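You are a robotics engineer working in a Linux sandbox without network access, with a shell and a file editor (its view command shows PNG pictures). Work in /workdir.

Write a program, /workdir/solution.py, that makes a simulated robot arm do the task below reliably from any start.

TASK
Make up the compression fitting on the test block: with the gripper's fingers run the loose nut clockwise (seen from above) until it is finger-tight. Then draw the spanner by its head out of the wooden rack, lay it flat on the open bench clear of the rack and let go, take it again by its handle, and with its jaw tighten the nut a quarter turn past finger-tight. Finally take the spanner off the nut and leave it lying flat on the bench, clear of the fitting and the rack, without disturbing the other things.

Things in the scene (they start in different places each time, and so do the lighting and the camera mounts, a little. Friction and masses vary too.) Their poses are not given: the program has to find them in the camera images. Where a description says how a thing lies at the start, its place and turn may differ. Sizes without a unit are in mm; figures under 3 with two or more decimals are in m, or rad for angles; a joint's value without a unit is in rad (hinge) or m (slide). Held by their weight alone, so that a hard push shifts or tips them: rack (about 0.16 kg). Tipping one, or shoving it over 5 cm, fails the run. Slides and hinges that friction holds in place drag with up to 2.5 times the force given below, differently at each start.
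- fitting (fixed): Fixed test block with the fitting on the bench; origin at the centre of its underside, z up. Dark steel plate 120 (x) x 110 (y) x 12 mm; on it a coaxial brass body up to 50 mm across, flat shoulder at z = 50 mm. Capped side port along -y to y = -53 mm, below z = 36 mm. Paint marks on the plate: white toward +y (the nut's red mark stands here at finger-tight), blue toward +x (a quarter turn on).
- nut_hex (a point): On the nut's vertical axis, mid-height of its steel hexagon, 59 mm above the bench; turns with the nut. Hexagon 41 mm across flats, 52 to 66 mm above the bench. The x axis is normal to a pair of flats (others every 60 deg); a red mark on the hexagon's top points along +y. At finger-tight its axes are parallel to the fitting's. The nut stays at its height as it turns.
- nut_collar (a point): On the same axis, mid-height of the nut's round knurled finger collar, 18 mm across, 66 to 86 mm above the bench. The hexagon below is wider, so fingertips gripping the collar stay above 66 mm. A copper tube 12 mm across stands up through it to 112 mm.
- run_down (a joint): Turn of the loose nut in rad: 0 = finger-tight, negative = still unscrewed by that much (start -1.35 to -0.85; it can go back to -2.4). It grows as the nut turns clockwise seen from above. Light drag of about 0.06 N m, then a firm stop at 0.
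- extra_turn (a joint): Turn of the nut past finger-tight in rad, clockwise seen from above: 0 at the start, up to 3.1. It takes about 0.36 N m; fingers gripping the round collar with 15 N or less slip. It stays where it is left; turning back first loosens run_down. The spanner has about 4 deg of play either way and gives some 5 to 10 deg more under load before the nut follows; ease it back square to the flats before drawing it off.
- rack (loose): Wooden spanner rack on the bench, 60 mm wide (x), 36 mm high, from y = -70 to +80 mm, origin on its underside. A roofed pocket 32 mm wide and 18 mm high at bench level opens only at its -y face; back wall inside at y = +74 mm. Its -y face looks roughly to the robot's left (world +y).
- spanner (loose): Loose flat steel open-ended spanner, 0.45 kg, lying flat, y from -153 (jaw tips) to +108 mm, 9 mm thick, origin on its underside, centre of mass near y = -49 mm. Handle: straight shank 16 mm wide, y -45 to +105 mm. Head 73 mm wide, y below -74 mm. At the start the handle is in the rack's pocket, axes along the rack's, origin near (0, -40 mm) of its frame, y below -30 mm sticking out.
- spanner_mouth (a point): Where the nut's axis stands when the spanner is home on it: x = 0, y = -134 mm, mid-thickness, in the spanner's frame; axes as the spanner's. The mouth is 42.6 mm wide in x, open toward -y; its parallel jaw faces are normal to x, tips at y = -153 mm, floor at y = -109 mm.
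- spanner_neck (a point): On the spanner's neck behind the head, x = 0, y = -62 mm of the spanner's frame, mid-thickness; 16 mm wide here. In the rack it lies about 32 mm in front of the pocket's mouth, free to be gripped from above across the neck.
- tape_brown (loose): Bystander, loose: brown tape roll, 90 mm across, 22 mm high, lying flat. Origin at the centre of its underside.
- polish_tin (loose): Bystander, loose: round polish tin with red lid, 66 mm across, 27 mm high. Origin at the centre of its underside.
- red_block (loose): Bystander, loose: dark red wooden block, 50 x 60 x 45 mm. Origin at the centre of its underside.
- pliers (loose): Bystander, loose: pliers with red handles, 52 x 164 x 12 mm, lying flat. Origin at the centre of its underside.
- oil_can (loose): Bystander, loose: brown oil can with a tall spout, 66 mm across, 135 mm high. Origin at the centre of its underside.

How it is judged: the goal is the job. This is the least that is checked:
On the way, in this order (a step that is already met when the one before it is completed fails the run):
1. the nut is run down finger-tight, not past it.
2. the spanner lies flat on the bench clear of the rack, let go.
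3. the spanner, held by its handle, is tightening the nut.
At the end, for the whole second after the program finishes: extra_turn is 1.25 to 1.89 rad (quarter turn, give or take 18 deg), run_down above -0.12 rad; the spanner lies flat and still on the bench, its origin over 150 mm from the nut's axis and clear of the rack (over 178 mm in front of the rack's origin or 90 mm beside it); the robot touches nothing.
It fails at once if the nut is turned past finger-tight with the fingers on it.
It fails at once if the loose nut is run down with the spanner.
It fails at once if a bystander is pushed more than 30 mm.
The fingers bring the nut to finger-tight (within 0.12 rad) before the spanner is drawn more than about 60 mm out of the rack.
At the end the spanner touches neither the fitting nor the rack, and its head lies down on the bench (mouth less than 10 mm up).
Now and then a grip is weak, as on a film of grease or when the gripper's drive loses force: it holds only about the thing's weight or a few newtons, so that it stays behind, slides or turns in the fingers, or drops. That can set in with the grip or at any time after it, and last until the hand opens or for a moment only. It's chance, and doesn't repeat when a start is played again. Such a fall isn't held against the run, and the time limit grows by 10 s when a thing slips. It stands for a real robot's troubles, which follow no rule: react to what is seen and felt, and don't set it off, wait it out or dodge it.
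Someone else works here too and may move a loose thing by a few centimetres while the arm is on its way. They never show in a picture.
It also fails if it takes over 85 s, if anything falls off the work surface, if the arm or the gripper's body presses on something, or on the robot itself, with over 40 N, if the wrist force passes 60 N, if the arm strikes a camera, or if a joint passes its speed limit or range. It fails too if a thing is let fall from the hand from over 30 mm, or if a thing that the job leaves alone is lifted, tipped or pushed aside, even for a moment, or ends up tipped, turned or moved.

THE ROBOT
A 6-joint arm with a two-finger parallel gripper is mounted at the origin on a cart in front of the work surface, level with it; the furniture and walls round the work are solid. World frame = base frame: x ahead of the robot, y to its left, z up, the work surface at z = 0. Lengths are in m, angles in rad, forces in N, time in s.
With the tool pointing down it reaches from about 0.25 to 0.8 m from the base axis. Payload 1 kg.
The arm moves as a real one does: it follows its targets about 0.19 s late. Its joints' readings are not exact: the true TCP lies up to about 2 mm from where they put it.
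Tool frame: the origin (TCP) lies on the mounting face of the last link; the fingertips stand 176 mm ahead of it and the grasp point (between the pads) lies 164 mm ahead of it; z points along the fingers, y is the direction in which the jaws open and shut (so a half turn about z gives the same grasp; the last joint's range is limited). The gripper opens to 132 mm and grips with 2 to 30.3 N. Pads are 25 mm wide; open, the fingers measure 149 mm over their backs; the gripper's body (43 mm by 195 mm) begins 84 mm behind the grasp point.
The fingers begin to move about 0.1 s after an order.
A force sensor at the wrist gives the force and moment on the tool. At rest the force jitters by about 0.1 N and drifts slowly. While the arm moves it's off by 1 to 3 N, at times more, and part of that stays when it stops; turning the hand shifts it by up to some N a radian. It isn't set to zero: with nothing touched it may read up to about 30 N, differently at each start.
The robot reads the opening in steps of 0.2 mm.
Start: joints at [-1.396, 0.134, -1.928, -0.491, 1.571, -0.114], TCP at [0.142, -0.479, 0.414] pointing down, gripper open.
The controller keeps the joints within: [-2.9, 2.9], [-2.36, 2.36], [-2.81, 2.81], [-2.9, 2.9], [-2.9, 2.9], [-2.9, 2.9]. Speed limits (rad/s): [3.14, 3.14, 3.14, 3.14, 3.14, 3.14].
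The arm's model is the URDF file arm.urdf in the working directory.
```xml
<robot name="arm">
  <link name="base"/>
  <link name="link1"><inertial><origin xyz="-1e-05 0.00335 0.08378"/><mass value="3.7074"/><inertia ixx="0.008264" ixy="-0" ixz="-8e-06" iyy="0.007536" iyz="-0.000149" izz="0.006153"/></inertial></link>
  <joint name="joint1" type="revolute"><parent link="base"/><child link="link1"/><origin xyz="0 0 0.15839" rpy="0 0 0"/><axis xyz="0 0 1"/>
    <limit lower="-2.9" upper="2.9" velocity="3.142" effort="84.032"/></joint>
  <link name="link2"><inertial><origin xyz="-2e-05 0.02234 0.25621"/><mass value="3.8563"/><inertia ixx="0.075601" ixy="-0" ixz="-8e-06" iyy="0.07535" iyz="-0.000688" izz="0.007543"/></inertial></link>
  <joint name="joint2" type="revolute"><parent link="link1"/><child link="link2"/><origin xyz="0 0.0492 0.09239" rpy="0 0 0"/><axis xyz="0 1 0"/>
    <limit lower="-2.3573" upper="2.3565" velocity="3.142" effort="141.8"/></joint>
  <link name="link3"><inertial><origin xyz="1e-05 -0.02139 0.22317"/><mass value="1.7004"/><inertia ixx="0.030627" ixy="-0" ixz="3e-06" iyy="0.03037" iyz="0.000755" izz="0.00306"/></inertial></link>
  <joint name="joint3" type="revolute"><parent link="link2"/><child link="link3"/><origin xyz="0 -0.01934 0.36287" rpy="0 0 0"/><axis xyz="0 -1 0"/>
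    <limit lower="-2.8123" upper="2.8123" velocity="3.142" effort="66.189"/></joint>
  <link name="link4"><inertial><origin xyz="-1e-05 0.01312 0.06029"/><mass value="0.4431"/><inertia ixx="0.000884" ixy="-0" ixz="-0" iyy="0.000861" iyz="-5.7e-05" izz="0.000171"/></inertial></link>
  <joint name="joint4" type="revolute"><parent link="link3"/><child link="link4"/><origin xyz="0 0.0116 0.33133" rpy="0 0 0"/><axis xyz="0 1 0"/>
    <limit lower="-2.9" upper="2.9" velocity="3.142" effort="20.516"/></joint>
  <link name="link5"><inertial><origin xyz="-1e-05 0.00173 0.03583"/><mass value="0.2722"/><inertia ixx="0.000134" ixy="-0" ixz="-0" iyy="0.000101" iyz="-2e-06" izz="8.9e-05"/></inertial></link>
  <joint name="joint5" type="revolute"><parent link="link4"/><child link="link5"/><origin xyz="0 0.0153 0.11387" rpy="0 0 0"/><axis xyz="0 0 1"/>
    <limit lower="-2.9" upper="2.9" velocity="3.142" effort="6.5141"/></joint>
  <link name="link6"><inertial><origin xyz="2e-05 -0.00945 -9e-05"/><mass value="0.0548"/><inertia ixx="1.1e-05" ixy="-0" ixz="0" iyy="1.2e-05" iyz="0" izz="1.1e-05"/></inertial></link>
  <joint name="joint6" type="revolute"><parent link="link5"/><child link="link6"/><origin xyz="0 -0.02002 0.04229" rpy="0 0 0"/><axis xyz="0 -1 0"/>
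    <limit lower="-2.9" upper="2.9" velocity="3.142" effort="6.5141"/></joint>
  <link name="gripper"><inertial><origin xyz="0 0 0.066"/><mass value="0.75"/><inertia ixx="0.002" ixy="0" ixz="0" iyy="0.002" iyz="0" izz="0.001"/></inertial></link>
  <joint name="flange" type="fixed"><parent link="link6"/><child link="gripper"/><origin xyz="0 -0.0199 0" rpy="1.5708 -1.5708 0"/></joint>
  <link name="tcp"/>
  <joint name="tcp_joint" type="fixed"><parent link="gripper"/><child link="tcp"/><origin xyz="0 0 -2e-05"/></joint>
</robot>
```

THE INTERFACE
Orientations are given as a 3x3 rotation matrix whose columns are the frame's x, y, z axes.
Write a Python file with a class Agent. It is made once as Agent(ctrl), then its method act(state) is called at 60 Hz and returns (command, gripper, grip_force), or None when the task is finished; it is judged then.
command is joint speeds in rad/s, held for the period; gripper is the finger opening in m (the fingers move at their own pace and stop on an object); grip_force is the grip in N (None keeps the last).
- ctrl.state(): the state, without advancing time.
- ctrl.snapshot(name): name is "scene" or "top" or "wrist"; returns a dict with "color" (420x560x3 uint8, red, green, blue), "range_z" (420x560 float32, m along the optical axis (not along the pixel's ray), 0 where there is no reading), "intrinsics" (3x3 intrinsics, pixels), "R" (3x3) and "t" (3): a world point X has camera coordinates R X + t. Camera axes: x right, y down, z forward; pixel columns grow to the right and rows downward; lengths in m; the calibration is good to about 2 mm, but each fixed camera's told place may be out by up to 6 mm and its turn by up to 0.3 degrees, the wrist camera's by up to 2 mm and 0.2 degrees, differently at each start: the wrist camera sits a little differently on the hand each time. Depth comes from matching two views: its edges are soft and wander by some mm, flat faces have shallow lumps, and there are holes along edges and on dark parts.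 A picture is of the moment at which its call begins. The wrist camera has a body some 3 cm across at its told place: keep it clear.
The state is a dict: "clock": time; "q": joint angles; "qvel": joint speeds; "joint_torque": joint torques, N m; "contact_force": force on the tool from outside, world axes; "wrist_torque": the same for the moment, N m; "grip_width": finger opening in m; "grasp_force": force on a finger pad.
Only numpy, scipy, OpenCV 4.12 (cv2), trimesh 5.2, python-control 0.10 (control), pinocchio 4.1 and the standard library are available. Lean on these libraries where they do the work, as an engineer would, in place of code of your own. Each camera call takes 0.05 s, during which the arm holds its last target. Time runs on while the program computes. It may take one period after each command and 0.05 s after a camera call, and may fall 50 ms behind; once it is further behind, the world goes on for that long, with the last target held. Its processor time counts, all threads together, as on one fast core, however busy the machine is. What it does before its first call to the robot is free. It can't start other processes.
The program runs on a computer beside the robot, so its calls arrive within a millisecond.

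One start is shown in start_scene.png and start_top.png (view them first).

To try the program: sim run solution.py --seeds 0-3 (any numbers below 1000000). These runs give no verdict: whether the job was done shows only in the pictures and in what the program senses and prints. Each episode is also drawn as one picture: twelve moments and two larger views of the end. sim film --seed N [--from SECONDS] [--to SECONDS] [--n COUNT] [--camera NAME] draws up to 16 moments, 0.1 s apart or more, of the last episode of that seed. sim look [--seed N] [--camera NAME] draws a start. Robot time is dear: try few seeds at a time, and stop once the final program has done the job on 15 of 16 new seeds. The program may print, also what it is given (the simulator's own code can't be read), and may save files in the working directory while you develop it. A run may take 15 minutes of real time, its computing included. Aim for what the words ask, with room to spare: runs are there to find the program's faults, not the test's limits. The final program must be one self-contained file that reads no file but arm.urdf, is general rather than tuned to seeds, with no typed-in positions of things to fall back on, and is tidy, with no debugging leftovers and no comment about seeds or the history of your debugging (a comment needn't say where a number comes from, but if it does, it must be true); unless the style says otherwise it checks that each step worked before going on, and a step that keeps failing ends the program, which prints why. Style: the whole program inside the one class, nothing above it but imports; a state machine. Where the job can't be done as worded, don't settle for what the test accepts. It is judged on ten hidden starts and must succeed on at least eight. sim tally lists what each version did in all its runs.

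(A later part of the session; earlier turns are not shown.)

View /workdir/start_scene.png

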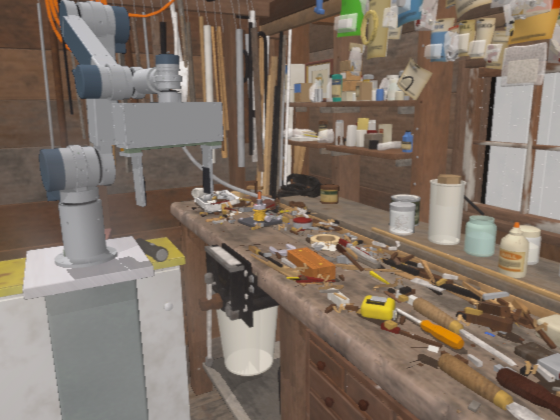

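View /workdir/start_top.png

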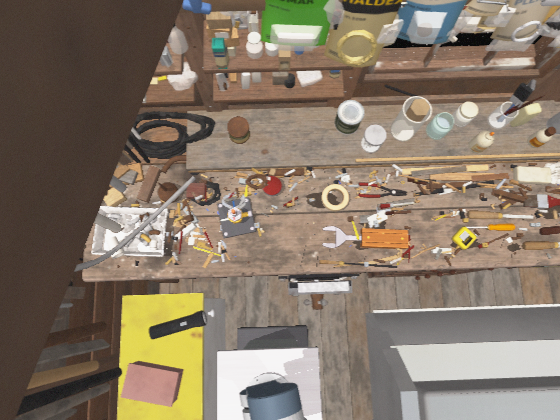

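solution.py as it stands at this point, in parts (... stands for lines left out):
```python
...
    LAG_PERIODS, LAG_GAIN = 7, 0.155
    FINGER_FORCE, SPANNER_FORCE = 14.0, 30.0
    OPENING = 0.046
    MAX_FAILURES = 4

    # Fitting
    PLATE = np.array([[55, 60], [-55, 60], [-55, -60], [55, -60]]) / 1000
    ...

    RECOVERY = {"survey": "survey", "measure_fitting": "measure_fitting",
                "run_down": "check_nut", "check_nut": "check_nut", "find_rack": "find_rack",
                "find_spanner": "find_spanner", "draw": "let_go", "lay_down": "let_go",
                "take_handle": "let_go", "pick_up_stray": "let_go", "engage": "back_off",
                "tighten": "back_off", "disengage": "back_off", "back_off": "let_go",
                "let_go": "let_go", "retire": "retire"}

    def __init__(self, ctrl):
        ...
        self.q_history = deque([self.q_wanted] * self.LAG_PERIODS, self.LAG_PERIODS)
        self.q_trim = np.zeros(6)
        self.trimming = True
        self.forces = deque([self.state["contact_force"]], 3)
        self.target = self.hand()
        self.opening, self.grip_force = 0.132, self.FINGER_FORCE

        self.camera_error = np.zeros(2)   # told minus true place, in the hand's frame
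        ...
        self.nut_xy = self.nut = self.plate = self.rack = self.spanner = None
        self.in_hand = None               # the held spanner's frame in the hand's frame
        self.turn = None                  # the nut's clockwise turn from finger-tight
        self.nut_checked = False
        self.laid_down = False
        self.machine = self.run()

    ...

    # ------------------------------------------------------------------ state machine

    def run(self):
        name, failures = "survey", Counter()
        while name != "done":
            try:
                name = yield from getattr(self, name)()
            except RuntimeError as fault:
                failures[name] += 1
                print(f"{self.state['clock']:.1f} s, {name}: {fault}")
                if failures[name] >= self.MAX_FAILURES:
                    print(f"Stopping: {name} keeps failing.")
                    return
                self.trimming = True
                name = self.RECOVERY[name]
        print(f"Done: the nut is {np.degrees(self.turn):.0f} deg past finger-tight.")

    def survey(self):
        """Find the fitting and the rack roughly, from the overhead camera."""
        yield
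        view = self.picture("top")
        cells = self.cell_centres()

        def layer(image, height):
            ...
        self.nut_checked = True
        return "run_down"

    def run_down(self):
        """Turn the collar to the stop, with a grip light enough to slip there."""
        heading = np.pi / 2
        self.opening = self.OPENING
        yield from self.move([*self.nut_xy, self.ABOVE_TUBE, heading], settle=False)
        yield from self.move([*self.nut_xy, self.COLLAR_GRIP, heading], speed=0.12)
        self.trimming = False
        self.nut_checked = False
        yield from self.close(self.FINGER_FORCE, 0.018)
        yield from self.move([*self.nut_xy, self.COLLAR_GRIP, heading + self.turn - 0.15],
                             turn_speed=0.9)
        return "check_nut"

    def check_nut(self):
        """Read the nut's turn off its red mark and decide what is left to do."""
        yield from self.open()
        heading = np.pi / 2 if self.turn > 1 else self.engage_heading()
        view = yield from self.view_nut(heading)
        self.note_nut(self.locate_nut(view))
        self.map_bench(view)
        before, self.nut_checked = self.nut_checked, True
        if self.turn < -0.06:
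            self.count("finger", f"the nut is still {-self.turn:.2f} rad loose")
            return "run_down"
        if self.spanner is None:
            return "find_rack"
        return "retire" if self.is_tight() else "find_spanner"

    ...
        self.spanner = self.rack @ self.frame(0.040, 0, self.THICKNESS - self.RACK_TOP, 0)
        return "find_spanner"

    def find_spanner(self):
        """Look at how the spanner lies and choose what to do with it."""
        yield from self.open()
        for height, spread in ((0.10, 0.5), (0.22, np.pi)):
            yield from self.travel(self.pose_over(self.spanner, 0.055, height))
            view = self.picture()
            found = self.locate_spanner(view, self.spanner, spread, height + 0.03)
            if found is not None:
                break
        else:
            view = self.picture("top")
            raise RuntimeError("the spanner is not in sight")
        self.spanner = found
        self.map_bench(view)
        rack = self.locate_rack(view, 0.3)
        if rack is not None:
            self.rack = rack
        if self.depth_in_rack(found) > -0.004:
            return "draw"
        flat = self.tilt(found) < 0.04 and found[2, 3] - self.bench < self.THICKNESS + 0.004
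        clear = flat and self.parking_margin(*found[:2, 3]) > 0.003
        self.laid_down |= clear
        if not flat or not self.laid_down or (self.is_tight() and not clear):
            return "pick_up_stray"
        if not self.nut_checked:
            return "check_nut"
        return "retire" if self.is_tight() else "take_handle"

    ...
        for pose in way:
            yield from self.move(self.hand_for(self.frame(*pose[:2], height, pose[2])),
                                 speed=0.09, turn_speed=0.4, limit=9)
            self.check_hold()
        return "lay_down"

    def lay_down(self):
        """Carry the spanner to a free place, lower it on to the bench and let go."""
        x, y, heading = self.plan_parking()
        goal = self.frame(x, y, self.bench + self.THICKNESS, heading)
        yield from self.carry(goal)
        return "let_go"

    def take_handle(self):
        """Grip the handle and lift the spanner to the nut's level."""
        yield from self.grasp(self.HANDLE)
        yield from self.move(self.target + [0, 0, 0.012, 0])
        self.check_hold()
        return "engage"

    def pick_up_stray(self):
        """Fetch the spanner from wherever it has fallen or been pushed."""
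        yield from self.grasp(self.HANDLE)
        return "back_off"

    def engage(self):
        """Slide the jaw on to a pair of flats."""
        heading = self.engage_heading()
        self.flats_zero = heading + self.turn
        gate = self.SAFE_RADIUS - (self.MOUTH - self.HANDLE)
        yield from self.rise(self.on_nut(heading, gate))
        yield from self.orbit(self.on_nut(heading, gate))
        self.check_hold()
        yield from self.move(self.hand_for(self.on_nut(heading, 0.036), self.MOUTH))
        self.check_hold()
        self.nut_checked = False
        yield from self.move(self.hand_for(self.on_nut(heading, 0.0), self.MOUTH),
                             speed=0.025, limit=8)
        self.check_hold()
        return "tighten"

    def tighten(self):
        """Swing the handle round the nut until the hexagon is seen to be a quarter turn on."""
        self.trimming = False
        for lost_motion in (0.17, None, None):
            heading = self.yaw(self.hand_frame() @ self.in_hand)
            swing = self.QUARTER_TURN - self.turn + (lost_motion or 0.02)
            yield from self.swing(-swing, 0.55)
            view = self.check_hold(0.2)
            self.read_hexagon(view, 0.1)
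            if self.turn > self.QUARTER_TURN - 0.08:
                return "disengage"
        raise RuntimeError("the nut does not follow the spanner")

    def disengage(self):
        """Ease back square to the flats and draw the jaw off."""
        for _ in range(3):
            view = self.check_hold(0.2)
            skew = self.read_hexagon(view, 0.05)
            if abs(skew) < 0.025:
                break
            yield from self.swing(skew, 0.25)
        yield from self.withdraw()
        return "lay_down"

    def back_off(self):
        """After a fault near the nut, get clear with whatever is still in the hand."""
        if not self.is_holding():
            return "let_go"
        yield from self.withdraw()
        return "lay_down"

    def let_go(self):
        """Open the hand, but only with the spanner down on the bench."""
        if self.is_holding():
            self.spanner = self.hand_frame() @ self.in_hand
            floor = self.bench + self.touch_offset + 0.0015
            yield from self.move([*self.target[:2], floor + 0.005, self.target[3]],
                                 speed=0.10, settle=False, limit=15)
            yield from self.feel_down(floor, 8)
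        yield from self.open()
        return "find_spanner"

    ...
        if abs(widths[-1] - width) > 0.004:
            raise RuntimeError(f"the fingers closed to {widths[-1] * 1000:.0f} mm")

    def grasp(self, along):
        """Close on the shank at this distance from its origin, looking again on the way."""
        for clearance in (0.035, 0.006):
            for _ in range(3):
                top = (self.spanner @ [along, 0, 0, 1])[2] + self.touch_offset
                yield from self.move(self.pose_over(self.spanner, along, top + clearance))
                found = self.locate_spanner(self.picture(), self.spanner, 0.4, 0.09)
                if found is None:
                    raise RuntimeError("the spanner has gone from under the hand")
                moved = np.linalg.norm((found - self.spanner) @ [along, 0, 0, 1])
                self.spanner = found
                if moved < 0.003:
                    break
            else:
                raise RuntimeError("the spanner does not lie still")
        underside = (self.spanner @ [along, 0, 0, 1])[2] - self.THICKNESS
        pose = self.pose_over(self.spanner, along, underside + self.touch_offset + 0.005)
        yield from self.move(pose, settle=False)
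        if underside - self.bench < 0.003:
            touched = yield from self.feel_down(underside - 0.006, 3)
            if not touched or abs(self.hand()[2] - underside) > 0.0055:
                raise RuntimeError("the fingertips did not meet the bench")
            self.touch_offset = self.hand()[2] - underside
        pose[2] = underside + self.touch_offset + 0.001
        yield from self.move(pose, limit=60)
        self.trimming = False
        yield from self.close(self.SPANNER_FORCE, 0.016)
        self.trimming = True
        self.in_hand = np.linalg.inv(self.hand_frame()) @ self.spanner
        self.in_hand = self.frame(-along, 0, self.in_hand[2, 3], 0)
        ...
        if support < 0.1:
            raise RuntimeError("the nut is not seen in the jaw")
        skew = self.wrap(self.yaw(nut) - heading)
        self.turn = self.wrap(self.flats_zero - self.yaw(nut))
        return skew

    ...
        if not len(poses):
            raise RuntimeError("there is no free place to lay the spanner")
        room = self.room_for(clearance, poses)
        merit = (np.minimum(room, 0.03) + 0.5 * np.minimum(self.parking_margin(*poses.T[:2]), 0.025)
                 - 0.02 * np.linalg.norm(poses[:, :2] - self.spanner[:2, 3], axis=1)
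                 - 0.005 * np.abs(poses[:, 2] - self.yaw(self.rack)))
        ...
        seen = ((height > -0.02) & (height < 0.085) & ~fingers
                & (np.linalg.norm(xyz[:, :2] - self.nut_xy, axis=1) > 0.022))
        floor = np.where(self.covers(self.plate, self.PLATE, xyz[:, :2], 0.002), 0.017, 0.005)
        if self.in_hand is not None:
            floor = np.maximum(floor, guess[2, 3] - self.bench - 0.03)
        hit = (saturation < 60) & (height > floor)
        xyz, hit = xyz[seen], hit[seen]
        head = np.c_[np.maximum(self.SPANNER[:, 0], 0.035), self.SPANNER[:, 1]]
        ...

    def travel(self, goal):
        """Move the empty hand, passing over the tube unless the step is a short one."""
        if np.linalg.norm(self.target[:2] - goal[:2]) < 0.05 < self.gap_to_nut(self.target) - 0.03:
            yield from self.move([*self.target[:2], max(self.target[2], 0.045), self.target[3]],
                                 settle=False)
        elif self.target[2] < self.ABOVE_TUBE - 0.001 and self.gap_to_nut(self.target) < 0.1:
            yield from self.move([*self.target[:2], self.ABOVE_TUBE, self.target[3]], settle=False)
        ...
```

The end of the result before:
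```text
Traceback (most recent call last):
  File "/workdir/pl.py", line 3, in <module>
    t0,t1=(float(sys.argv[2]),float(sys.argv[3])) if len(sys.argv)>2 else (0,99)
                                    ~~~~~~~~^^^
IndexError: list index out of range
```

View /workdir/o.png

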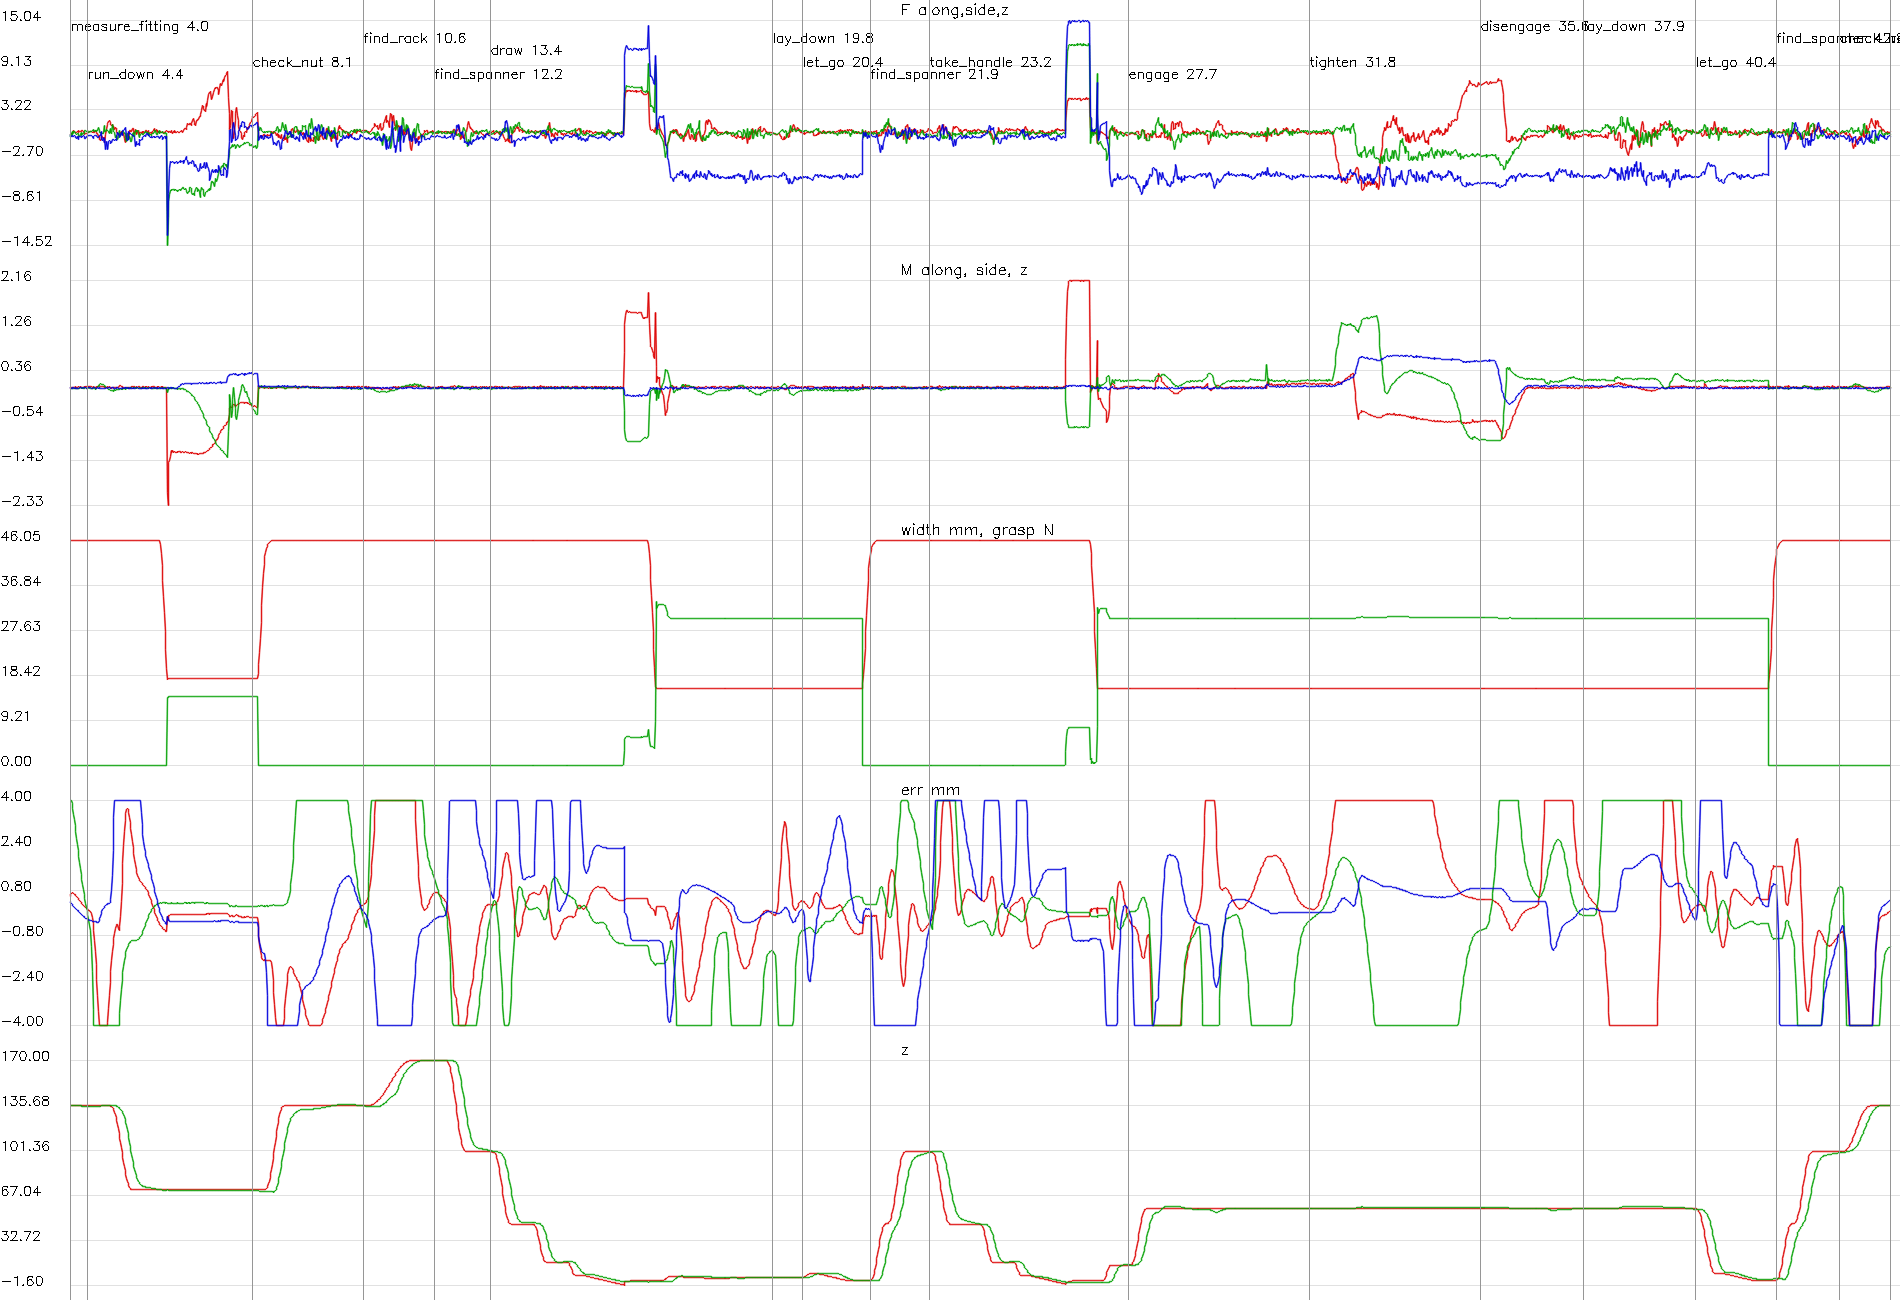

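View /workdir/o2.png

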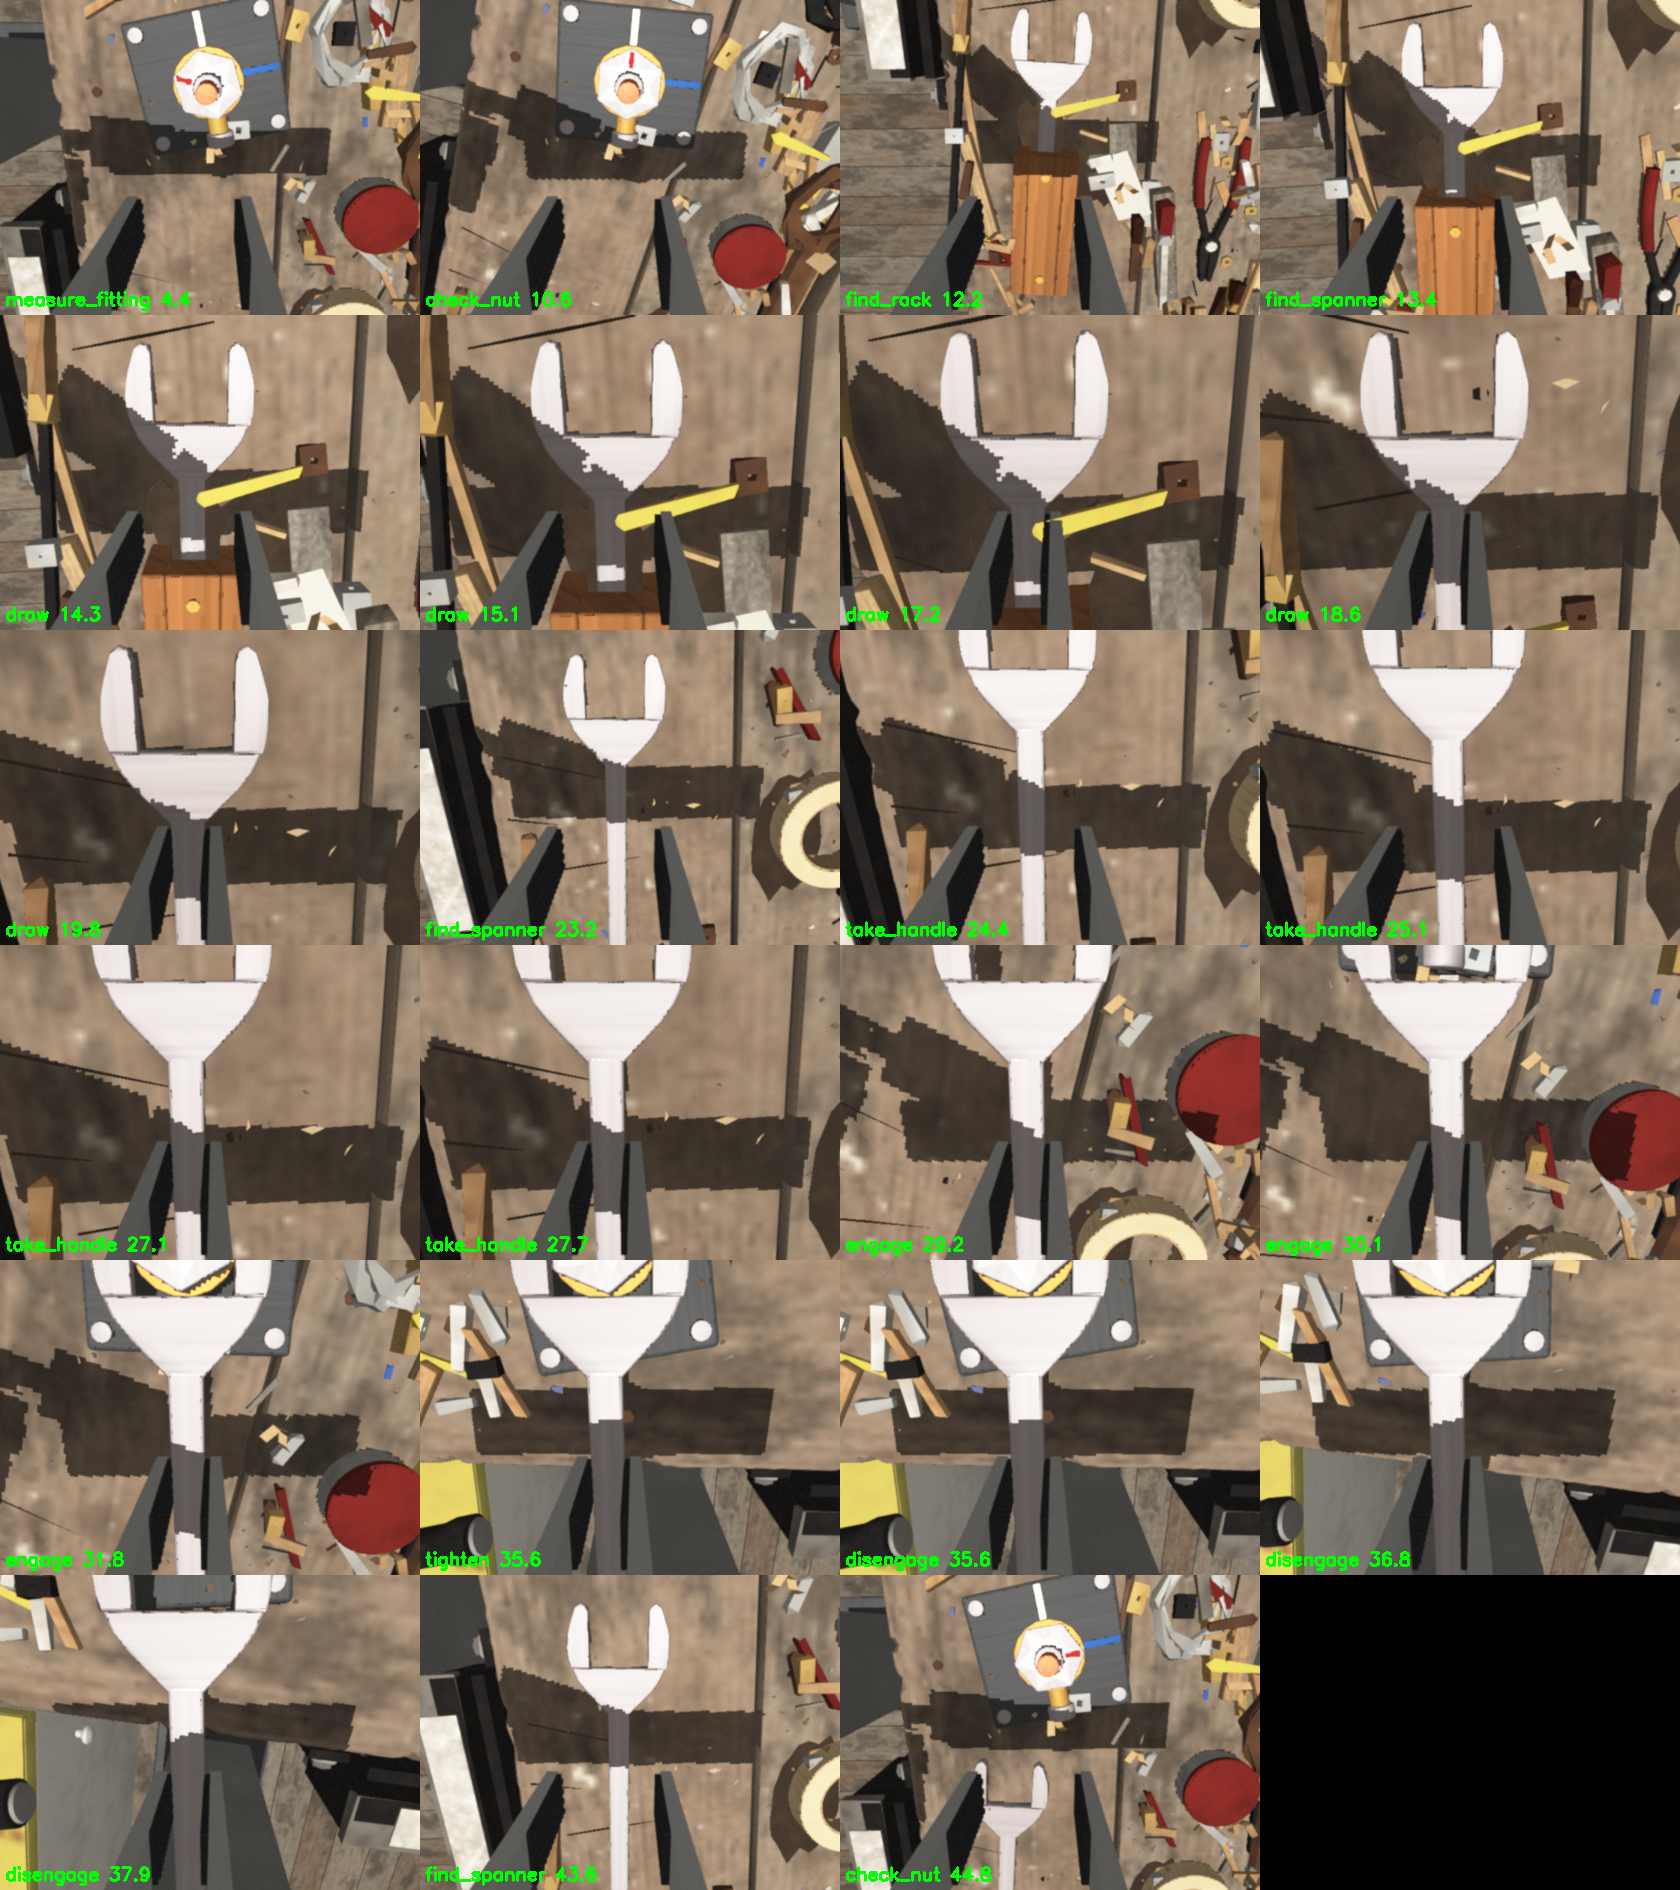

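```bash
cd /workdir; cat > ed.py <<'E'
import re
s=open('solution.py').read()
def meth(name,new):
    global s
    m=re.search(r'^    def '+name+r'\(.*?(?=^    def |^    @|^    # ---|\Z)',s,re.S|re.M);assert m,name
    s=s[:m.start()]+(new.strip('\n')+'\n\n' if new.strip() else '')+s[m.end():]
def rep(a,b):
    global s
    assert s.count(a)==1,(s.count(a),a);s=s.replace(a,b)
def save():open('solution.py','w').write(s.rstrip('\n')+'\n')
E
cat > e1.py <<'E'
from ed import *
import ed
rep('''"pick_up_stray": "let_go", "engage": "back_off",
                "tighten": "back_off", "disengage": "back_off", "back_off": "let_go",
                "let_go": "let_go", "retire": "retire"}''','''"pick_up_stray": "let_go", "engage": "disengage",
                "tighten": "disengage", "disengage": "let_go", "let_go": "let_go"}''')
rep("    MAX_FAILURES = 4\n","    CARRY_HEIGHT = 0.058\n    MAX_FAILURES, MAX_VISITS = 4, 12\n")
rep("        self.nut_checked = False\n        self.laid_down","        self.turn_at_zero = None          # the turn at which the flats in use have heading 0\n        self.nut_checked = False\n        self.laid_down")
meth('run','''
    def run(self):
        name, failures, visits = "survey", Counter(), Counter()
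        while name != "done":
            visits[name] += 1
            if visits[name] > self.MAX_VISITS:
                print(f"Stopping: the job keeps coming back to {name}.")
                return
            try:
                name = yield from getattr(self, name)()
            except RuntimeError as fault:
                failures[name] += 1
                print(f"{self.state['clock']:.1f} s, {name}: {fault}")
                if failures[name] >= self.MAX_FAILURES:
                    print(f"Stopping: {name} keeps failing.")
                    return
                name = self.RECOVERY[name]
        print(f"Done: the nut is {np.degrees(self.turn):.0f} deg past finger-tight "
              "and the spanner lies clear.")
''')
meth('run_down','''
    def run_down(self):
        """Turn the collar to the stop, with a grip light enough to slip there."""
        heading = np.pi / 2
        yield from self.travel([*self.nut_xy, self.ABOVE_TUBE, heading], settle=False)
        yield from self.move([*self.nut_xy, self.COLLAR_GRIP, heading], speed=0.12)
        self.trimming = False
        yield from self.close(self.FINGER_FORCE, 0.018)
        yield from self.move([*self.nut_xy, self.COLLAR_GRIP, heading + self.turn - 0.15],
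                             turn_speed=0.9, limit=30)
        yield from self.read_nut()
        if self.is_loose():
            raise RuntimeError(f"the nut is still {-self.turn:.2f} rad short of finger-tight")
        return "find_rack" if self.spanner is None else "find_spanner"
''')
meth('check_nut','''
    def check_nut(self):
        """Look at the nut and decide what is left to do."""
        yield from self.read_nut()
        if self.is_loose():
            return "run_down"
        if self.spanner is None:
            return "find_rack"
        return "done" if self.is_tight() and self.is_parked() else "find_spanner"
''')
meth('count','')
meth('find_spanner','''
    def find_spanner(self):
        """Look at how the spanner lies and choose what to do with it."""
        for height, spread in ((0.10, 0.6), (0.24, np.pi)):
            yield from self.travel(self.pose_over(self.spanner, 0.055, height))
            view = self.picture()
            found = self.locate_spanner(view, self.spanner, spread, height)
            if found is not None:
                break
        else:
            raise RuntimeError("the spanner is not in sight")
        self.spanner = found
        self.map_bench(view)
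        rack = self.locate_rack(view, 0.3)
        if rack is not None:
            self.rack = rack
        if self.depth_in_rack(found) > -0.004:
            return "draw"
        self.laid_down |= self.is_parked()
        if not (self.is_parked() or self.laid_down and self.is_flat() and not self.is_tight()):
            return "pick_up_stray"
        if not self.nut_checked:
            return "check_nut"
        return "done" if self.is_tight() else "take_handle"
''')
meth('lay_down','''
    def lay_down(self):
        """Carry the spanner to a free place and lower it nearly to the bench."""
        goal = self.plan_parking()
        held = self.hand_frame() @ self.in_hand
        start = np.r_[held[:2, 3], self.yaw(held)]
        way = start + np.linspace(0, 1, 12)[:, None] * self.wrap(goal - start)
        room = self.room_for(self.clearance_map(self.obstacles()), way)
        pose = self.hand_for(self.frame(*goal[:2], held[2, 3], goal[2]))
        if self.target[2] < 0.012 and room.min() > np.clip(room[0] - 0.003, 0.002, 0.008):
            yield from self.move(pose, speed=0.1, turn_speed=0.5, limit=9)
        else:
            yield from self.orbit([*pose[:2], self.CARRY_HEIGHT, pose[3]])
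            yield from self.move([*pose[:2], self.touch_offset + self.bench + 0.010, pose[3]],
                                 speed=0.08, limit=10, settle=False)
        return "let_go"
''')
meth('take_handle','''
    def take_handle(self):
        """Grip the handle and see that the spanner comes up level."""
        yield from self.grasp(self.HANDLE)
        yield from self.move(self.target + [0, 0, 0.012, 0], limit=20)
        self.check_hold()
        return "engage"
''')
rep('''        yield from self.grasp(self.HANDLE)
        return "back_off"''','''        yield from self.grasp(self.HANDLE)
        return "disengage"''')
meth('engage','''
    def engage(self):
        """Slide the jaw on to a pair of flats, measuring the hold again at each stop."""
        heading = self.engage_heading()
        self.turn_at_zero = heading + self.turn
        yield from self.orbit(self.hand_at_nut(heading, self.SAFE_RADIUS + self.HANDLE - self.MOUTH))
        self.check_hold()
        yield from self.move(self.hand_at_nut(heading, self.STAND_OFF - 0.004))
        self.check_hold()
        self.nut_checked = False
        yield from self.move(self.hand_at_nut(heading, 0.0), speed=0.025, limit=8)
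        self.check_hold()
        if self.gap_to_home() > 0.004:
            raise RuntimeError("the jaw is not home on the nut")
        return "tighten"
''')
meth('tighten','''
    def tighten(self):
        """Swing the handle round the nut until the hexagon is seen to be a quarter turn on."""
        self.trimming = False
        for lost_motion in (0.16, 0.02, 0.02):
            yield from self.swing(self.turn - self.QUARTER_TURN - lost_motion, 0.55)
            view = self.measure_hold()
            if self.gap_to_home() > 0.007:
                raise RuntimeError("the jaw is working off the nut")
            self.read_hexagon(view, 0.1)
            if self.turn > self.QUARTER_TURN - 0.08:
                return "disengage"
            if abs(self.yaw(self.in_hand)) > 0.15:
                raise RuntimeError("the spanner has turned in the fingers")
        raise RuntimeError("the nut does not follow the spanner")
''')
meth('disengage','''
    def disengage(self):
        """If the jaw is on the nut, ease it square to the flats and draw it off."""
        view = self.measure_hold()
        for lag in (0.1, 0.0, 0.0):
            if self.gap_to_home() > 0.007:
                break
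            skew = self.read_hexagon(view, lag)
            if abs(skew) < 0.03:
                break
            yield from self.swing(skew, 0.25)
            view = self.measure_hold()
        self.trimming = True
        for _ in range(3):
            gap = self.gap_to_home()
            if gap > self.STAND_OFF - 0.006:
                return "lay_down"
            step = self.spanner[:2, 0] * (gap - self.STAND_OFF)
            yield from self.move(self.target + [*step, 0, 0], speed=0.05, limit=14)
            self.measure_hold()
        raise RuntimeError("the jaw stays on the nut")
''')
meth('back_off','')
meth('retire','')
meth('let_go','''
    def let_go(self):
        """Open the hand, but only once the spanner has been set down."""
        if self.is_holding():
            self.spanner = self.hand_frame() @ self.in_hand
            yield from self.feel_down(self.bench + self.touch_offset + 0.001, 9, 0.014)
        yield from self.open()
        return "find_spanner"
''')
meth('is_tight','''
    def is_loose(self):
        return self.turn < -0.07

    def is_tight(self):
        return self.turn > self.QUARTER_TURN - 0.2

    def is_flat(self):
        return (self.tilt(self.spanner) < 0.035
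                and self.spanner[2, 3] - self.bench < self.THICKNESS + 0.004)

    def is_parked(self):
        outline = self.spanner_edge[0] @ self.spanner[:2, :2].T + self.spanner[:2, 3]
        return (self.is_flat() and self.parking_margin(*self.spanner[:2, 3]) > 0.003
                and not self.covers(self.plate, self.PLATE, outline, 0.002).any()
                and not self.covers(self.rack, self.RACK, outline, 0.002).any())
''')
meth('open','''
    def read_nut(self):
        """Read the nut's turn off its red mark, with the hand turned as it will work next."""
        yield from self.open()
        view = yield from self.view_nut(np.pi / 2)
        self.note_nut(self.locate_nut(view))
        self.map_bench(view)
        self.nut_checked = True

    def open(self):
        self.in_hand = None
        self.opening = self.OPENING
        for _ in range(self.RATE):
            if self.state["grip_width"] > self.OPENING - 0.004:
                self.trimming = True
                return
            yield
        raise RuntimeError("the fingers do not open")
''')
rep('''off its red mark, with the hand turned as it will work next."""''','''off its red mark."""''')
meth('grasp','''
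    def grasp(self, along):
        """Close on the shank this far from its origin, looking again on the way down."""
        point = np.array([along, 0, 0, 1])
        for clearance in (0.035, 0.007):
            top = (self.spanner @ point)[2] + self.touch_offset
            yield from self.move(self.pose_over(self.spanner, along, top + clearance))
            found = self.locate_spanner(self.picture(), self.spanner, 0.4, 0.06)
            if found is None or np.linalg.norm((found - self.spanner) @ point) > 0.005:
                raise RuntimeError("the spanner has moved")
            self.spanner = found
        underside = (self.spanner @ point)[2] - self.THICKNESS
        yield from self.move(self.pose_over(self.spanner, along, underside + 0.005), settle=False)
        touched = yield from self.feel_down(underside - 0.006, 3, 0.008)
        if touched:
            if self.hand()[2] > underside + 0.0055:
                raise RuntimeError("the fingertips have landed on something")
            if self.is_flat():
                self.touch_offset = self.hand()[2] - underside
            yield from self.lift_off()
        self.trimming = False
        yield from self.close(self.SPANNER_FORCE, 0.016)
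        self.trimming = True
        self.in_hand = np.linalg.inv(self.hand_frame()) @ self.spanner
        self.measure_hold()
        if abs(self.in_hand[0, 3] + along) > 0.008:
            raise RuntimeError("the grip is in the wrong place")
''')
meth('check_hold','''
    def measure_hold(self):
        """Measure where the spanner sits in the hand; returns the picture."""
        if not self.is_holding():
            raise RuntimeError("the hand is empty")
        view = self.picture()
        self.spanner = view.hand @ self.in_hand
        found = self.locate_spanner(view, self.spanner, 0.35, 0.05)
        if found is None:
            raise RuntimeError("the spanner is not seen in the hand")
        self.spanner, self.in_hand = found, np.linalg.inv(view.hand) @ found
        return view

    def check_hold(self):
        """A fault if the spanner has slid, turned or drooped since it was last measured."""
        before = self.in_hand
        self.measure_hold()
        slid = abs(self.in_hand[0, 3] - before[0, 3])
        if slid > 0.005 or abs(self.yaw(self.in_hand)) > 0.05 or self.tilt(self.spanner) > 0.045:
            raise RuntimeError(f"the spanner has slipped: {slid * 1000:.0f} mm along, "
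                               f"{np.degrees(self.tilt(self.spanner)):.0f} deg off level")

    def gap_to_home(self):
        """How far the jaw is short of home on the nut; infinite if it points elsewhere."""
        along, aside = (self.nut_xy - self.spanner[:2, 3]) @ self.spanner[:2, :2]
        return along - self.MOUTH if abs(aside) < 0.02 and along > 0.1 else np.inf
''')
rep("self.wrap(self.flats_zero - self.yaw(nut))","self.wrap(self.turn_at_zero - self.yaw(nut))")
meth('on_nut','''
    def hand_at_nut(self, heading, gap):
        """The hand pose that puts the jaw at the hexagon's level, this far short of home."""
        spanner = (self.frame(*self.nut_xy, self.nut[2, 3] - 0.002, heading)
                   @ self.frame(-self.MOUTH - gap, 0, 0, 0))
        return self.hand_for(spanner, self.MOUTH)
''')
meth('withdraw','');meth('rise','');meth('carry','')
meth('orbit','''
    def orbit(self, goal):
        """Lift the spanner and carry it to a hand pose, keeping its distance from the nut."""
        if abs(goal[2] - self.target[2]) > 0.005:
            yield from self.move([*self.target[:2], goal[2], self.target[3]], speed=0.12,
                                 limit=20, settle=False)
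        start, end = self.polar(self.target), self.polar(goal)
        safe = self.SAFE_RADIUS + self.HANDLE + self.in_hand[0, 3]
        legs = [(start, end, 1)]
        if start[0] < safe - 0.01:
            gate = np.array([safe, end[1], start[2], start[3]])
            legs = [(start, gate, 3), (gate, end, 1)]
        for a, b, power in legs:
            def path(u):
                radius, bearing, z, offset = a + (b - a) * [u ** power, u, u, u]
                return np.r_[self.place(*self.nut_xy, bearing, np.array([-radius, 0])),
                             z, bearing + offset]

            length = np.hypot(b[0] - a[0], max(a[0], b[0]) * (b[1] - a[1]))
            angle = abs(path(1)[3] - path(0)[3])
            yield from self.follow(path, self.duration(length, angle, 0.18, 0.9), 12,
                                   settle=b is end)
''')
meth('travel','''
    def travel(self, goal, settle=True):
        """Move the empty hand, high enough for what lies on the way."""
        way = np.linspace(self.target[:2], goal[:2], 30)
        past_nut = np.linalg.norm(way - self.nut_xy, axis=1).min() < 0.065
        cruise = self.ABOVE_TUBE if past_nut else 0.05
        if self.target[2] < cruise - 0.001:
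            yield from self.move([*self.target[:2], cruise, self.target[3]], limit=40, settle=False)
        if goal[2] < cruise:
            yield from self.move([*goal[:2], cruise, goal[3]], settle=False)
        yield from self.move(goal, settle=settle)
''')
meth('gap_to_nut','')
meth('feel_down','''
    def feel_down(self, floor, threshold, speed):
        """Creep down until the hand is pushed back; False if it reaches the floor freely."""
        for _ in range(10):
            yield
        self.calm_force = self.force()[2]
        self.trimming = False
        for _ in range(int((self.target[2] - floor) / speed * self.RATE) + 15):
            self.target[2] = max(floor, self.target[2] - speed / self.RATE)
            yield
            if self.force()[2] - self.calm_force > threshold:
                self.target[2] = self.hand()[2]
                return True
        return False

    def lift_off(self):
        """After feeling down, creep up until the fingertips are just free again."""
        self.target[2] += 0.001
        for period in range(self.RATE):
            yield
            if period > 12:
                if self.force()[2] - self.calm_force < 1.5:
                    return
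                self.target[2] += 0.005 / self.RATE
        raise RuntimeError("the fingertips do not come free of the bench")
''')
rep("        self.forces = deque([self.state[\"contact_force\"]], 3)\n","        self.forces = deque([self.state[\"contact_force\"]], 3)\n        self.calm_force = 0.0\n")
rep('''        if self.in_hand is not None:
            floor = np.maximum(floor, guess[2, 3] - self.bench - 0.03)
''','')
rep("np.minimum(room, 0.03) + 0.5 * np.minimum(self.parking_margin(*poses.T[:2]), 0.025)","np.minimum(room, 0.04) + 0.5 * np.minimum(self.parking_margin(*poses.T[:2]), 0.04)")
save()
E
python3 e1.py; sed -i 's/^VERBOSE=True/VERBOSE=False/' wrap.txt; cat solution.py wrap.txt > dbg.py; sim run dbg.py --seeds 4-9 | grep -v '^ *[0-9.]* > \(survey\|measure\|find_rack\)'
```

```text
seed 4: ran (47.62 s)
  peaks (forces smoothed over 0.04 s; joint_speed as a share of its limit): {'wrist_N': 17.5, 'joint_speed': 0.78}
  printed:
    tag 3.7_12
    4.6   nut [582.8, 86.8, 63.1, 131.7, 0.0, 0.0] turn -65.5 cam [1.3 0.3]
    4.6 > run_down
    10.5   nut [582.7, 86.7, 63.1, 67.0, 0.0, 0.0] turn -0.8 cam [1.3 0.3]
    12.3 > find_spanner
    13.4 > draw
    19.5 > lay_down
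    19.5   park [ 0.488 -0.208  1.515] touch 3.2
    20.4 > let_go
    21.4 > find_spanner
    22.8 > take_handle
    27.3 > engage
    31.4 > tighten
    35.2   hex skew 5.5 turn 92.6
    35.2 > disengage
    35.2   hex skew 5.8 turn 92.4
    36.4   hex skew 1.7 turn 91.3
    37.2   hex skew 0.4 turn 90.6
    38.3 > lay_down
    38.3   park [ 0.576 -0.184  1.951] touch 3.2
    42.1 > let_go
    43.4 > find_spanner
    44.6 > check_nut
    46.3   nut [582.8, 86.6, 63.1, -24.8, 0.0, 0.0] turn 91.0 cam [1.3 0.3]
    Done: the nut is 91 deg past finger-tight and the spanner lies clear.
    end 46.2667 spanner [576.5, -184.9, 6.3, 111.5, -0.2, 0.0] rack [489.8, -444.2, 33.1, 86.8, 0.0, 0.0] margin 0.086
seed 5: ran (47.3 s)
  peaks (forces smoothed over 0.04 s; joint_speed as a share of its limit): {'wrist_N': 23.17, 'joint_speed': 0.78}
  printed:
    tag 2.4_2
    4.4   nut [538.9, 25.1, 64.9, 134.1, 0.0, 0.0] turn -66.1 cam [ 2.3 -0.2]
    4.4 > run_down
    10.4   nut [539.0, 25.1, 64.9, 69.9, 0.0, 0.0] turn -1.8 cam [ 2.3 -0.2]
    11.9 > find_spanner
    13.0 > draw
    19.5 > lay_down
    19.5   park [ 0.384 -0.152  1.051] touch 1.6
    21.9 > let_go
    23.0 > find_spanner
    24.4 > take_handle
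    28.8 > engage
    32.8 > tighten
    36.6   hex skew 4.4 turn 94.3
    36.6 > disengage
    36.6   hex skew 4.9 turn 93.8
    37.7   hex skew 1.0 turn 93.1
    38.8 > lay_down
    38.8   park [ 0.392 -0.144  1.226] touch 2.3
    41.9 > let_go
    43.0 > find_spanner
    44.3 > check_nut
    46.0   nut [538.8, 25.0, 64.9, -25.1, 0.0, 0.0] turn 93.1 cam [ 2.3 -0.2]
    Done: the nut is 93 deg past finger-tight and the spanner lies clear.
    end 45.95 spanner [393.8, -145.1, 11.2, 70.0, -1.3, -0.1] rack [488.3, -379.4, 34.9, 85.2, 0.0, 0.0] margin 0.048
seed 6: ran (48.85 s)
  peaks (forces smoothed over 0.04 s; joint_speed as a share of its limit): {'wrist_N': 19.34, 'joint_speed': 0.79}
  printed:
    tag 1.5_5
    4.6   nut [546.6, 110.6, 66.9, 165.7, 0.0, 0.0] turn -77.4 cam [ 1.  -0.1]
    4.6 > run_down
    10.9   nut [546.6, 110.5, 66.8, 87.7, 0.0, 0.0] turn 0.6 cam [ 1.  -0.1]
    13.1 > find_spanner
    14.2 > draw
    20.7 > lay_down
    20.7   park [ 0.472 -0.248  1.547] touch -0.4
    21.7 > let_go
    22.7 > find_spanner
    24.0 > take_handle
    28.9 > engage
    33.2 > tighten
    37.0   hex skew 5.7 turn 92.8
    37.0 > disengage
    37.0   hex skew 4.9 turn 93.5
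    38.1   hex skew 2.7 turn 92.2
    39.0   hex skew 0.6 turn 91.4
    40.1 > lay_down
    40.1   park [ 0.512 -0.184  1.547] touch -0.4
    43.4 > let_go
    44.6 > find_spanner
    45.9 > check_nut
    47.5   nut [546.6, 110.6, 66.9, -3.6, 0.0, 0.0] turn 92.0 cam [ 1.  -0.1]
    Done: the nut is 92 deg past finger-tight and the spanner lies clear.
    end 47.5 spanner [512.0, -184.7, 10.1, 88.2, -0.2, -0.4] rack [480.3, -504.6, 36.9, 88.7, 0.0, 0.0] margin 0.143
seed 7: ran (65.54 s, 0.07 s of it while the program computed)
  peaks (forces smoothed over 0.04 s; joint_speed as a share of its limit): {'wrist_N': 21.56, 'joint_speed': 0.79}
  printed:
    tag 1.1_3
    4.4   nut [519.3, 70.5, 66.3, 134.1, 0.0, 0.0] turn -70.7 cam [0.9 1. ]
    4.4 > run_down
    10.5   nut [519.3, 70.6, 66.4, 64.3, 0.0, 0.0] turn -0.9 cam [0.9 1. ]
    12.0 > find_spanner
    13.1 > draw
    19.5 > lay_down
    19.5   park [ 0.392 -0.128  1.124] touch 0.2
    21.8 > let_go
    22.9 > find_spanner
    24.2 > take_handle
    28.8 > engage
    33.6 s, engage: the spanner has slipped: 0 mm along, 4 deg off level
    33.6 > disengage
    33.6   hex skew -0.2 turn -0.7
    35.2 > lay_down
    35.2   park [ 0.568 -0.2    1.822] touch 1.1
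    37.6 > let_go
    38.7 > find_spanner
    39.9 > check_nut
    41.5   nut [519.3, 70.6, 66.3, 63.8, 0.0, 0.0] turn -0.4 cam [0.9 1. ]
    41.5 > find_spanner
    43.1 > take_handle
    47.8 > engage
    51.8 > tighten
    55.6   hex skew 6.9 turn 91.6
    55.6 > disengage
    55.6   hex skew 7.5 turn 90.9
    56.9   hex skew 0.5 turn 91.1
    58.0 > lay_down
    58.0   park [ 0.392 -0.104  1.211] touch 0.2
    60.1 > let_go
    61.1 > find_spanner
    62.5 > check_nut
    64.1   nut [519.3, 70.7, 66.3, -27.8, 0.0, 0.0] turn 91.2 cam [0.9 1. ]
    Done: the nut is 91 deg past finger-tight and the spanner lies clear.
    end 64.1167 spanner [394.1, -104.6, 12.9, 69.1, -1.5, 0.2] rack [478.4, -322.2, 36.3, 94.4, 0.0, 0.0] margin 0.045
seed 8: ran (47.48 s)
  peaks (forces smoothed over 0.04 s; joint_speed as a share of its limit): {'wrist_N': 16.45, 'joint_speed': 0.78}
  printed:
    tag 8.7_0
    4.5   nut [565.7, 56.5, 65.8, 167.0, 0.0, 0.0] turn -73.0 cam [0.6 0.7]
    4.5 > run_down
    10.7   nut [565.6, 56.6, 65.8, 94.0, 0.0, 0.0] turn -0.0 cam [0.6 0.7]
    12.7 > find_spanner
    13.7 > draw
    20.3 > lay_down
    20.3   park [ 0.472 -0.248  1.544] touch 0.7
    21.3 > let_go
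    22.3 > find_spanner
    23.6 > take_handle
    28.4 > engage
    32.5 > tighten
    36.3   hex skew 6.0 turn 91.9
    36.3 > disengage
    36.3   hex skew 6.5 turn 91.4
    37.5   hex skew 1.3 turn 91.0
    38.6 > lay_down
    38.6   park [ 0.552 -0.216  1.893] touch 0.7
    41.9 > let_go
    43.1 > find_spanner
    44.4 > check_nut
    46.1   nut [565.7, 56.5, 65.8, 2.5, 0.0, 0.0] turn 91.6 cam [0.6 0.7]
    Done: the nut is 92 deg past finger-tight and the spanner lies clear.
    end 46.1333 spanner [552.1, -216.5, 9.0, 108.1, -0.2, 0.1] rack [487.1, -496.3, 35.8, 88.5, 0.0, 0.0] margin 0.103
seed 9: ran (47.78 s)
  peaks (forces smoothed over 0.04 s; joint_speed as a share of its limit): {'wrist_N': 23.72, 'joint_speed': 0.78}
  printed:
    tag 7.7_5
    4.4   nut [573.9, 5.0, 66.7, -176.4, 0.0, 0.0] turn -77.8 cam [ 1.6 -0.5]
    4.4 > run_down
    10.7   nut [573.7, 4.7, 66.7, 105.5, 0.0, 0.0] turn 0.3 cam [ 1.6 -0.5]
    12.2 > find_spanner
    13.4 > draw
    19.9 > lay_down
    19.9   park [ 0.456 -0.144  1.573] touch 0.1
    20.9 > let_go
    21.8 > find_spanner
    23.2 > take_handle
    27.9 > engage
    32.4 > tighten
    36.2   hex skew 4.2 turn 94.1
    36.2 > disengage
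    36.2   hex skew 4.7 turn 93.6
    37.2   hex skew 2.1 turn 92.1
    38.0   hex skew 0.5 turn 91.7
    39.1 > lay_down
    39.1   park [ 0.576 -0.24   1.922] touch 0.1
    42.2 > let_go
    43.6 > find_spanner
    44.9 > check_nut
    46.4   nut [573.8, 5.0, 66.7, 14.6, 0.0, 0.0] turn 91.1 cam [ 1.6 -0.5]
    Done: the nut is 91 deg past finger-tight and the spanner lies clear.
    end 46.4333 spanner [575.6, -240.1, 9.7, 109.6, 0.0, -0.2] rack [467.9, -358.9, 36.7, 95.1, 0.0, 0.0] margin 0.028
seed 4 drawn, picture: /workdir/pics/film_36_4.png
seed 5 drawn, picture: /workdir/pics/film_36_5.png
seed 6 drawn, picture: /workdir/pics/film_36_6.png
seed 7 drawn, picture: /workdir/pics/film_36_7.png
seed 8 drawn, picture: /workdir/pics/film_36_8.png
seed 9 drawn, picture: /workdir/pics/film_36_9.png
6 run
```

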